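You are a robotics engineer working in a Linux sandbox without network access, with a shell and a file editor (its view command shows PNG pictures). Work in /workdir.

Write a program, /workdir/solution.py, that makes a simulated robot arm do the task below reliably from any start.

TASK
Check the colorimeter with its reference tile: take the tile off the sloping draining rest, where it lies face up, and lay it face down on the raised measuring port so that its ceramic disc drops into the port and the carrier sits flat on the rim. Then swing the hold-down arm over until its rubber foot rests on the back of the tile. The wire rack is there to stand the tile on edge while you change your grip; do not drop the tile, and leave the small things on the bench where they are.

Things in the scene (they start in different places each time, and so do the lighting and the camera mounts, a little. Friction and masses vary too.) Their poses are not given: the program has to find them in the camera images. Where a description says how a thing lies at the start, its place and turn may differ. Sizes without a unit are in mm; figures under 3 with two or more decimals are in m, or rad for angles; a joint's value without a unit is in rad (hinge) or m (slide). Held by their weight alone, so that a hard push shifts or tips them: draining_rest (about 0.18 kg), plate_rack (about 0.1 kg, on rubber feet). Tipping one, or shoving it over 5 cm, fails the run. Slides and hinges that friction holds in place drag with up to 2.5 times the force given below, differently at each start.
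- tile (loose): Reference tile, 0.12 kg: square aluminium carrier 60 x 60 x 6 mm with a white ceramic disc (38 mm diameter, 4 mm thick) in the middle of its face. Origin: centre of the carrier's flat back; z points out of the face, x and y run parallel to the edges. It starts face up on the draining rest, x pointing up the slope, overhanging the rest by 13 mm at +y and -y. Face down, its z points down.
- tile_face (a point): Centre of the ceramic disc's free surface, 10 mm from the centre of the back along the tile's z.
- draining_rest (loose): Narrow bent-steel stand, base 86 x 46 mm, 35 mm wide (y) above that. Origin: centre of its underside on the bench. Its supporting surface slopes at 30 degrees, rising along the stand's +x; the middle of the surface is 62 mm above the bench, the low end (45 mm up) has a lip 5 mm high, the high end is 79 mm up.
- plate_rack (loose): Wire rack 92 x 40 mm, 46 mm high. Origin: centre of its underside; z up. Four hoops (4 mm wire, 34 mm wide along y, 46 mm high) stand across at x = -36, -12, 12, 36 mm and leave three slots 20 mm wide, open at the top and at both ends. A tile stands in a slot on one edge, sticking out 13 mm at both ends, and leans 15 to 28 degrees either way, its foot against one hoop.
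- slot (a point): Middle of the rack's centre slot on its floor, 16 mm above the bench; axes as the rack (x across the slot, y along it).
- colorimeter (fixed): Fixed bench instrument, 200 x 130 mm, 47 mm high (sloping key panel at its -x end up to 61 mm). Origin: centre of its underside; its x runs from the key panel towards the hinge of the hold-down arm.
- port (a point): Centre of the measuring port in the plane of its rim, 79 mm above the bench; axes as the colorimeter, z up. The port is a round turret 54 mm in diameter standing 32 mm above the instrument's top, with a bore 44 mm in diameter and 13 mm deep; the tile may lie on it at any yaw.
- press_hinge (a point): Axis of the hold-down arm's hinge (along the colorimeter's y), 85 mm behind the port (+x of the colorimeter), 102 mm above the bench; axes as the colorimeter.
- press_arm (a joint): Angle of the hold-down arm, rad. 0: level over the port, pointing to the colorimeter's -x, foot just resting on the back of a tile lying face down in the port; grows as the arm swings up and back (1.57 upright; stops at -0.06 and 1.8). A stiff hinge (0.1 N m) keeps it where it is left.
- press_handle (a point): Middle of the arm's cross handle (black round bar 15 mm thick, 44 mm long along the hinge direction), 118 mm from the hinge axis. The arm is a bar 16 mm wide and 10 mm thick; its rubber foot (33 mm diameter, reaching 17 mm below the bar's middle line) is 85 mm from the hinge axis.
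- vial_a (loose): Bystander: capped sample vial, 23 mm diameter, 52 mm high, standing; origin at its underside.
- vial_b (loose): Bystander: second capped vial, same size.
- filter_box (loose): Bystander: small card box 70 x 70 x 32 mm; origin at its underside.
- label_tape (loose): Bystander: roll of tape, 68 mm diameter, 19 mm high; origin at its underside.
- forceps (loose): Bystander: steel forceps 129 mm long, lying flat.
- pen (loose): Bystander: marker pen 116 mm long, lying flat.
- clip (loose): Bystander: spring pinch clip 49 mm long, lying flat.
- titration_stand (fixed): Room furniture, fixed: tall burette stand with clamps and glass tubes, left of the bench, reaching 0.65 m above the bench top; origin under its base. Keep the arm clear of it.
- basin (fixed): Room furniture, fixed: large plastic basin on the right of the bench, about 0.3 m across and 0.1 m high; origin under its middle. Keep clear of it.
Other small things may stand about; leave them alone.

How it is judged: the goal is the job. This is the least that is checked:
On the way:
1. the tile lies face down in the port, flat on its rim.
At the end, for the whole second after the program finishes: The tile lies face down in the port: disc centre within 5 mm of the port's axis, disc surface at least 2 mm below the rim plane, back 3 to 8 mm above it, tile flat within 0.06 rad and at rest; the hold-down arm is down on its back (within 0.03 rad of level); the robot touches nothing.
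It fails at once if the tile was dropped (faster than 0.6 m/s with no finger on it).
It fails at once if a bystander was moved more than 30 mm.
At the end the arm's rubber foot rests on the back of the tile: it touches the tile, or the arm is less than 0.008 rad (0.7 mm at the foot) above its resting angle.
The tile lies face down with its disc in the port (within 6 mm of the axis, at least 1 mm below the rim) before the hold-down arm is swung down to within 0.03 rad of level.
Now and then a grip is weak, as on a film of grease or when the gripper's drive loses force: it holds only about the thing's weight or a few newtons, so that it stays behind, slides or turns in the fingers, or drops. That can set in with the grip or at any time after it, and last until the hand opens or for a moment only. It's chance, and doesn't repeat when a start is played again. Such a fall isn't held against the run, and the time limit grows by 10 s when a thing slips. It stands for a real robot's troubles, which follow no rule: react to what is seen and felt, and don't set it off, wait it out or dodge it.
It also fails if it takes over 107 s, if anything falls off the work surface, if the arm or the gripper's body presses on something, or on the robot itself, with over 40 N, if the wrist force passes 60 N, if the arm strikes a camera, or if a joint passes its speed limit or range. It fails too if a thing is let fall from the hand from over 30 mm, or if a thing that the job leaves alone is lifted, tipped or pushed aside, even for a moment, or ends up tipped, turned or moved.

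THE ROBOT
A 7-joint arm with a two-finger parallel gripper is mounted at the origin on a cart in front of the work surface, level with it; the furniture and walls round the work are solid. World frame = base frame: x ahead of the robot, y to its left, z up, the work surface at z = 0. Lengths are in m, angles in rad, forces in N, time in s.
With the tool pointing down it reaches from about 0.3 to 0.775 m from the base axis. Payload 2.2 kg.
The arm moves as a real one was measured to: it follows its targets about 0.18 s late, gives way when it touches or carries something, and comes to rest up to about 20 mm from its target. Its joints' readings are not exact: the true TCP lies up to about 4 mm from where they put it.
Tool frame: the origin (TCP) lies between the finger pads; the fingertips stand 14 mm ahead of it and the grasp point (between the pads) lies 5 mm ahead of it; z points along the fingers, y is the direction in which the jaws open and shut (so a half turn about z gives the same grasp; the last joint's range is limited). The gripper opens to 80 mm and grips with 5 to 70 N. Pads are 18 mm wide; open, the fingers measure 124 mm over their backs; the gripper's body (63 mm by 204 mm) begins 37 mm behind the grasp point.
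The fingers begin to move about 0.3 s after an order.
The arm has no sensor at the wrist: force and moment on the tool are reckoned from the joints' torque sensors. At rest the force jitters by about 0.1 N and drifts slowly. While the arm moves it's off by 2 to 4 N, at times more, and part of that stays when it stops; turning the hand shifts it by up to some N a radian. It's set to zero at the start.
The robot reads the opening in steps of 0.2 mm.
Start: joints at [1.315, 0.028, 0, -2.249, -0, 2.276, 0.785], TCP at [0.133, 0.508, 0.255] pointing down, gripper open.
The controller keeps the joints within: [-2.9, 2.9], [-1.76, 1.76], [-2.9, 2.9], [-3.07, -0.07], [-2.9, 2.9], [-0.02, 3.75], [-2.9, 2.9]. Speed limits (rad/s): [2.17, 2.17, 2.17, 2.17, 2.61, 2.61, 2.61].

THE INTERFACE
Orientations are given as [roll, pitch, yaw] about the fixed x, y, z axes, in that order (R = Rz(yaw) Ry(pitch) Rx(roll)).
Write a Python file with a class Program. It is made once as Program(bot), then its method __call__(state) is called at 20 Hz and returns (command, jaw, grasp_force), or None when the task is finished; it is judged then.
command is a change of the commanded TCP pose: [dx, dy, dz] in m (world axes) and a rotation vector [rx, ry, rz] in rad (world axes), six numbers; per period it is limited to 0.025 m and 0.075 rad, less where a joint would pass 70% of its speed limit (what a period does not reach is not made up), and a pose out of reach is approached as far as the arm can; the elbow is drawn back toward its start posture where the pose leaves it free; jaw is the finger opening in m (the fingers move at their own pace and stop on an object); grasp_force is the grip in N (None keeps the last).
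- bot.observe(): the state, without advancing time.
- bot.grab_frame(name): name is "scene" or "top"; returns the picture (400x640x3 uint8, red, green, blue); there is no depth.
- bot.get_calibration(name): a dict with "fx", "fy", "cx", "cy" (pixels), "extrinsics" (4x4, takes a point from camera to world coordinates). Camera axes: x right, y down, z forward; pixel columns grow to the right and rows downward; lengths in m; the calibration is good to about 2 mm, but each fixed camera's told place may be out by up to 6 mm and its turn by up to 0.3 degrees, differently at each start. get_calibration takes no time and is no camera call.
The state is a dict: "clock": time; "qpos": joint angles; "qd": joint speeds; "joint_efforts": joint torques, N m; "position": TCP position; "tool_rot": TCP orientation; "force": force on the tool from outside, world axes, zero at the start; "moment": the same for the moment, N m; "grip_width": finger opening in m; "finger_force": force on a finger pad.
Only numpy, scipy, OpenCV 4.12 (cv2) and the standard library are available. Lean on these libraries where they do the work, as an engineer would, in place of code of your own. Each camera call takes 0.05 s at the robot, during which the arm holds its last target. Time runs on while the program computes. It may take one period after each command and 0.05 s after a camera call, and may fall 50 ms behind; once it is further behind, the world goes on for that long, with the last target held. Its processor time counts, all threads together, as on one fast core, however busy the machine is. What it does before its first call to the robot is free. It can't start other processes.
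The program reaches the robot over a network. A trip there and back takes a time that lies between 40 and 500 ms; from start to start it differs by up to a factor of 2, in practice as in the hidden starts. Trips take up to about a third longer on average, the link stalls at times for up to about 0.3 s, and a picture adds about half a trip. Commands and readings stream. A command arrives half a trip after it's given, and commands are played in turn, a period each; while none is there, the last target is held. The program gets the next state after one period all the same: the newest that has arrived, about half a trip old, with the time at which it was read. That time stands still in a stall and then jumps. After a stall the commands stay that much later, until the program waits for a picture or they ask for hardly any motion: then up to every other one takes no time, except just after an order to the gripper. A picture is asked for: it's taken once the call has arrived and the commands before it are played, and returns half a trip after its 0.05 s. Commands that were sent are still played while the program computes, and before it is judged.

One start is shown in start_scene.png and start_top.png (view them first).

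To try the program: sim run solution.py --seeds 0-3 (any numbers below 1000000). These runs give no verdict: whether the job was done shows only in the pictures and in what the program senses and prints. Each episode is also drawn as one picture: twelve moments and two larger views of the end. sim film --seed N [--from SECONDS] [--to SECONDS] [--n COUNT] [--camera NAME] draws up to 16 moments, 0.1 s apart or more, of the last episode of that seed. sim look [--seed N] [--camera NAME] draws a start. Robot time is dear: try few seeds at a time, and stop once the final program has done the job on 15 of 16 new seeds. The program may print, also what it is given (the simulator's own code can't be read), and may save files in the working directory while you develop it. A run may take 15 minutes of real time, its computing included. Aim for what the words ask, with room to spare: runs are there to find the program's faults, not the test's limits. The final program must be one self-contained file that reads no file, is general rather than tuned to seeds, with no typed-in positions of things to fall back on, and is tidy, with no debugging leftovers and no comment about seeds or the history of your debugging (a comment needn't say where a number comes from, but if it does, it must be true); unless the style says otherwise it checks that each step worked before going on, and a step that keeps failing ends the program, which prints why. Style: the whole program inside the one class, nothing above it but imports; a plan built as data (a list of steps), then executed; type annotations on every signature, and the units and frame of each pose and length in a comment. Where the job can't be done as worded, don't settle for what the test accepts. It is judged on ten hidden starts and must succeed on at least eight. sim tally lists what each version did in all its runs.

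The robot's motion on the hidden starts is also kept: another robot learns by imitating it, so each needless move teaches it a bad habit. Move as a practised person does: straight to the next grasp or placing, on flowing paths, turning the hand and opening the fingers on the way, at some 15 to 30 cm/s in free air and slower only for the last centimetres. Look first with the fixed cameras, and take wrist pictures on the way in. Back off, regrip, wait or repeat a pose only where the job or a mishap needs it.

View /workdir/start_scene.png

View /workdir/start_top.png

```bash
cd /workdir; ls -la; sim --help; sim run --help; sim film --help; sim look --help; nproc; python3 -c "import numpy, scipy, cv2; print(numpy.__version__, scipy.__version__, cv2.__version__)"; python3 -m pip list 2>/dev/null
```

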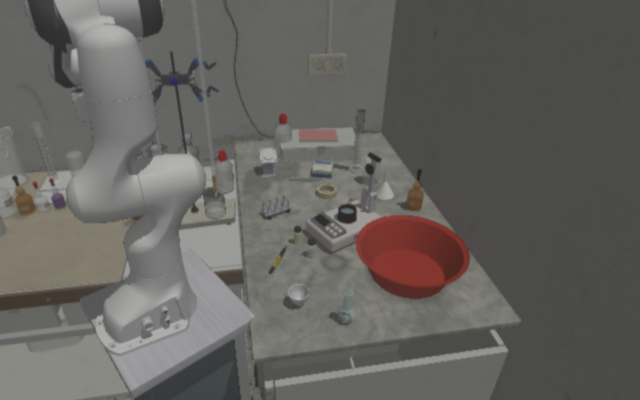

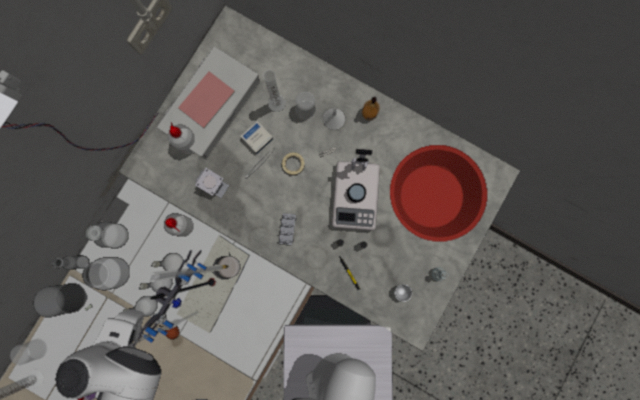

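```text
total 620
drwxr-xr-x  3 agent agent   4096 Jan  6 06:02 .
drwxr-xr-x 23 root  root    4096 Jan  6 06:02 ..
drwxr-xr-x  2 agent agent   4096 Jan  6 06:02 pics
-rw-r--r--  1 agent agent 246423 Jan  1  1970 start_scene.png
-rw-r--r--  1 agent agent 371656 Jan  1  1970 start_top.png
usage: sim [-h] {run,look,film,tally} ...

positional arguments:
  {run,look,film,tally}

options:
  -h, --help            show this help message and exit
usage: sim run [-h] [--seeds SEEDS] [--film] program

positional arguments:
  program

options:
  -h, --help     show this help message and exit
  --seeds SEEDS
  --film
usage: sim film [-h] [--seed SEED] [--from START] [--to STOP] [--n N]
                [--camera CAMERA]

options:
  -h, --help       show this help message and exit
  --seed SEED
  --from START
  --to STOP
  --n N
  --camera CAMERA
usage: sim look [-h] [--seed SEED] [--camera CAMERA]

options:
  -h, --help       show this help message and exit
  --seed SEED
  --camera CAMERA
4
2.3.5 1.16.1 4.12.0
```

```bash
cd /workdir; python3 -c "
import cv2
a=cv2.imread('start_top.png')[130:280,180:400]; b=cv2.imread('start_scene.png')[130:280,230:450]
import numpy as np
cv2.imwrite('z.png',np.vstack([cv2.resize(x,None,fx=6,fy=6,interpolation=cv2.INTER_CUBIC) for x in (a,b)]))
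"; ls pics; sim look --seed 1; sim tally; ls pics
```

View /workdir/z.png

```text
picture: /workdir/pics/look_1.png
no runs yet
look_1.png
```

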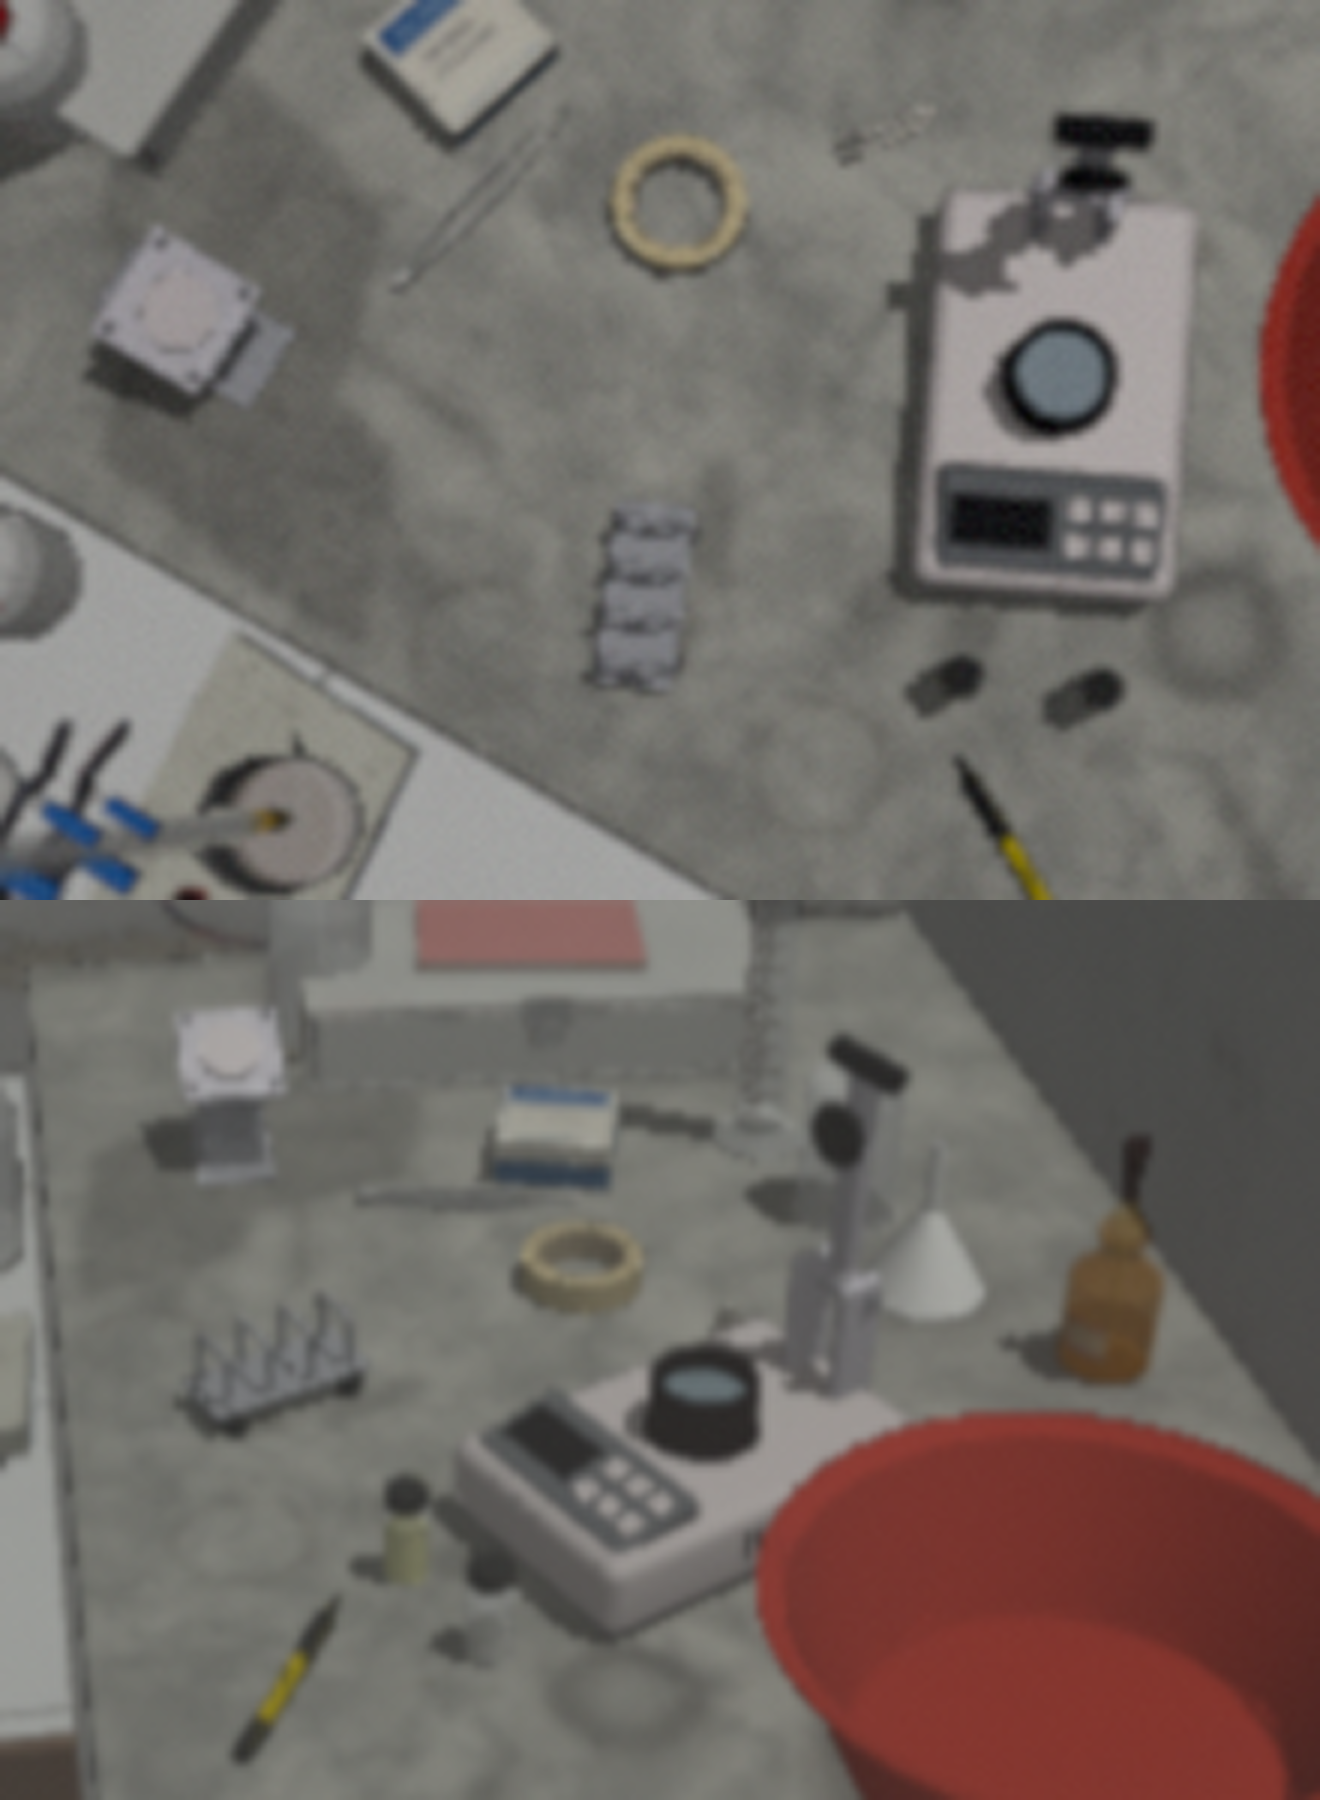

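View /workdir/pics/look_1.png

```bash
cd /workdir; mkdir -p data; cat > grab.py <<'E'
import numpy as np, cv2, os, pickle, time
class Program:
    def __init__(s, bot):
        s.bot=bot
    def __call__(s, st):
        d={'st':st}
        for n in ('top','scene'):
            d[n]=[s.bot.grab_frame(n) for _ in range(2)]
            d[n+'_cal']=s.bot.get_calibration(n)
            print(n, d[n+'_cal'], s.bot.observe()['clock'])
        print(st)
        k=len(os.listdir('data'))
        pickle.dump(d,open('data/g_%d.pkl'%time.time_ns(),'wb'))
        return None
E
time sim run grab.py --seeds 0-1; ls data pics
```

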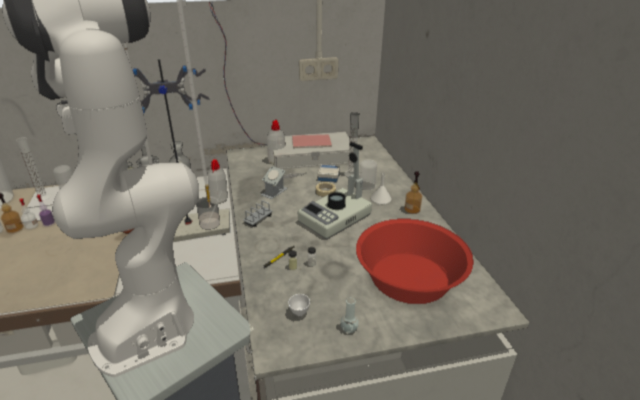

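```text
seed 0: ran (2.49 s)
  peaks (forces smoothed over 0.04 s; joint_speed as a share of its limit): {'wrist_N': 0.03, 'joint_speed': 0.0}
  printed:
    top {'fx': 468.72741056421876, 'fy': 468.72741056421876, 'cx': 323.1985189228292, 'cy': 199.278002089116, 'extrinsics': array([[ 0.00267153, -0.99575405,  0.09201482,  0.39159697],
           [-0.99999496, -0.00281814, -0.00146343,  0.06620013],
           [ 0.00171653, -0.09201045, -0.99575656,  1.41421569],
           [ 0.        ,  0.        ,  0.        ,  1.        ]])} 0.525
    scene {'fx': 445.061916931885, 'fy': 445.061916931885, 'cx': 312.5041629617512, 'cy': 194.70969961920323, 'extrinsics': array([[ 0.73378183, -0.37211515,  0.56841406, -0.23923382],
           [-0.67879307, -0.36663578,  0.63625324, -0.77901626],
           [-0.02835854, -0.85270659, -0.52161985,  0.77103689],
           [ 0.        ,  0.        ,  0.        ,  1.        ]])} 1.125
    {'clock': 0.0, 'qpos': array([ 1.31489772e+00,  3.24075866e-02,  1.04139300e-04, -2.24930562e+00,
           -2.67657788e-07,  2.27660916e+00,  7.85403923e-01]), 'qd': array([-0.00238324, -0.00096166, -0.00218219, -0.00024215,  0.00081919,
            0.00379634,  0.00037239]), 'joint_efforts': array([-3.73077056e-03, -2.99852180e+01,  2.94895960e-02,  2.14653543e+01,
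            4.75345777e-01,  2.44665348e+00,  2.88864406e-02]), 'position': array([0.1326956, 0.5073956, 0.2520589]), 'tool_rot': array([-3.14158952,  0.00510405,  1.31499508]), 'force': array([0., 0., 0.]), 'moment': array([-0.00243106, -0.0015725 , -0.00365671]), 'finger_force': 0.0, 'grip_width': 0.08058499999999999}
seed 1: ran (2.93 s)
  peaks (forces smoothed over 0.04 s; joint_speed as a share of its limit): {'wrist_N': 0.03, 'joint_speed': 0.0}
  printed:
    top {'fx': 468.72741056421876, 'fy': 468.72741056421876, 'cx': 323.1985189228292, 'cy': 199.278002089116, 'extrinsics': array([[-0.01927832, -0.99753491,  0.06747186,  0.3913732 ],
           [-0.99980031,  0.01887898, -0.00655132,  0.05550953],
           [ 0.00526137, -0.06758468, -0.99769967,  1.40973193],
           [ 0.        ,  0.        ,  0.        ,  1.        ]])} 0.725
    scene {'fx': 445.061916931885, 'fy': 445.061916931885, 'cx': 312.5041629617512, 'cy': 194.70969961920323, 'extrinsics': array([[ 0.73877485, -0.35178671,  0.57485462, -0.22306272],
           [-0.67394516, -0.38168819,  0.63254411, -0.76063142],
           [-0.00310539, -0.85472816, -0.51906659,  0.77370603],
           [ 0.        ,  0.        ,  0.        ,  1.        ]])} 1.5
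    {'clock': 0.0, 'qpos': array([ 1.31490027e+00,  3.24099285e-02,  1.00575569e-04, -2.24930816e+00,
            4.54211088e-07,  2.27661592e+00,  7.85398872e-01]), 'qd': array([-2.03752042e-03, -8.36524367e-05,  2.32842452e-03,  1.80312588e-03,
            1.11596454e-03,  2.00176960e-03,  1.04972113e-03]), 'joint_efforts': array([-3.17356260e-03, -2.99810718e+01,  3.14828045e-02,  2.14702898e+01,
            4.79039121e-01,  2.44824590e+00,  2.88215229e-02]), 'position': array([0.1326961 , 0.50739568, 0.25205716]), 'tool_rot': array([-3.14158906,  0.00510217,  1.31499865]), 'force': array([0., 0., 0.]), 'moment': array([ 0.00360847, -0.00825602,  0.00244263]), 'finger_force': 0.0, 'grip_width': 0.08058499999999999}
2 run
data:
g_1799215418163314292.pkl
g_1799215419732391869.pkl

pics:
look_1.png

real	0m10.044s
user	0m0.043s
sys	0m0.004s
```

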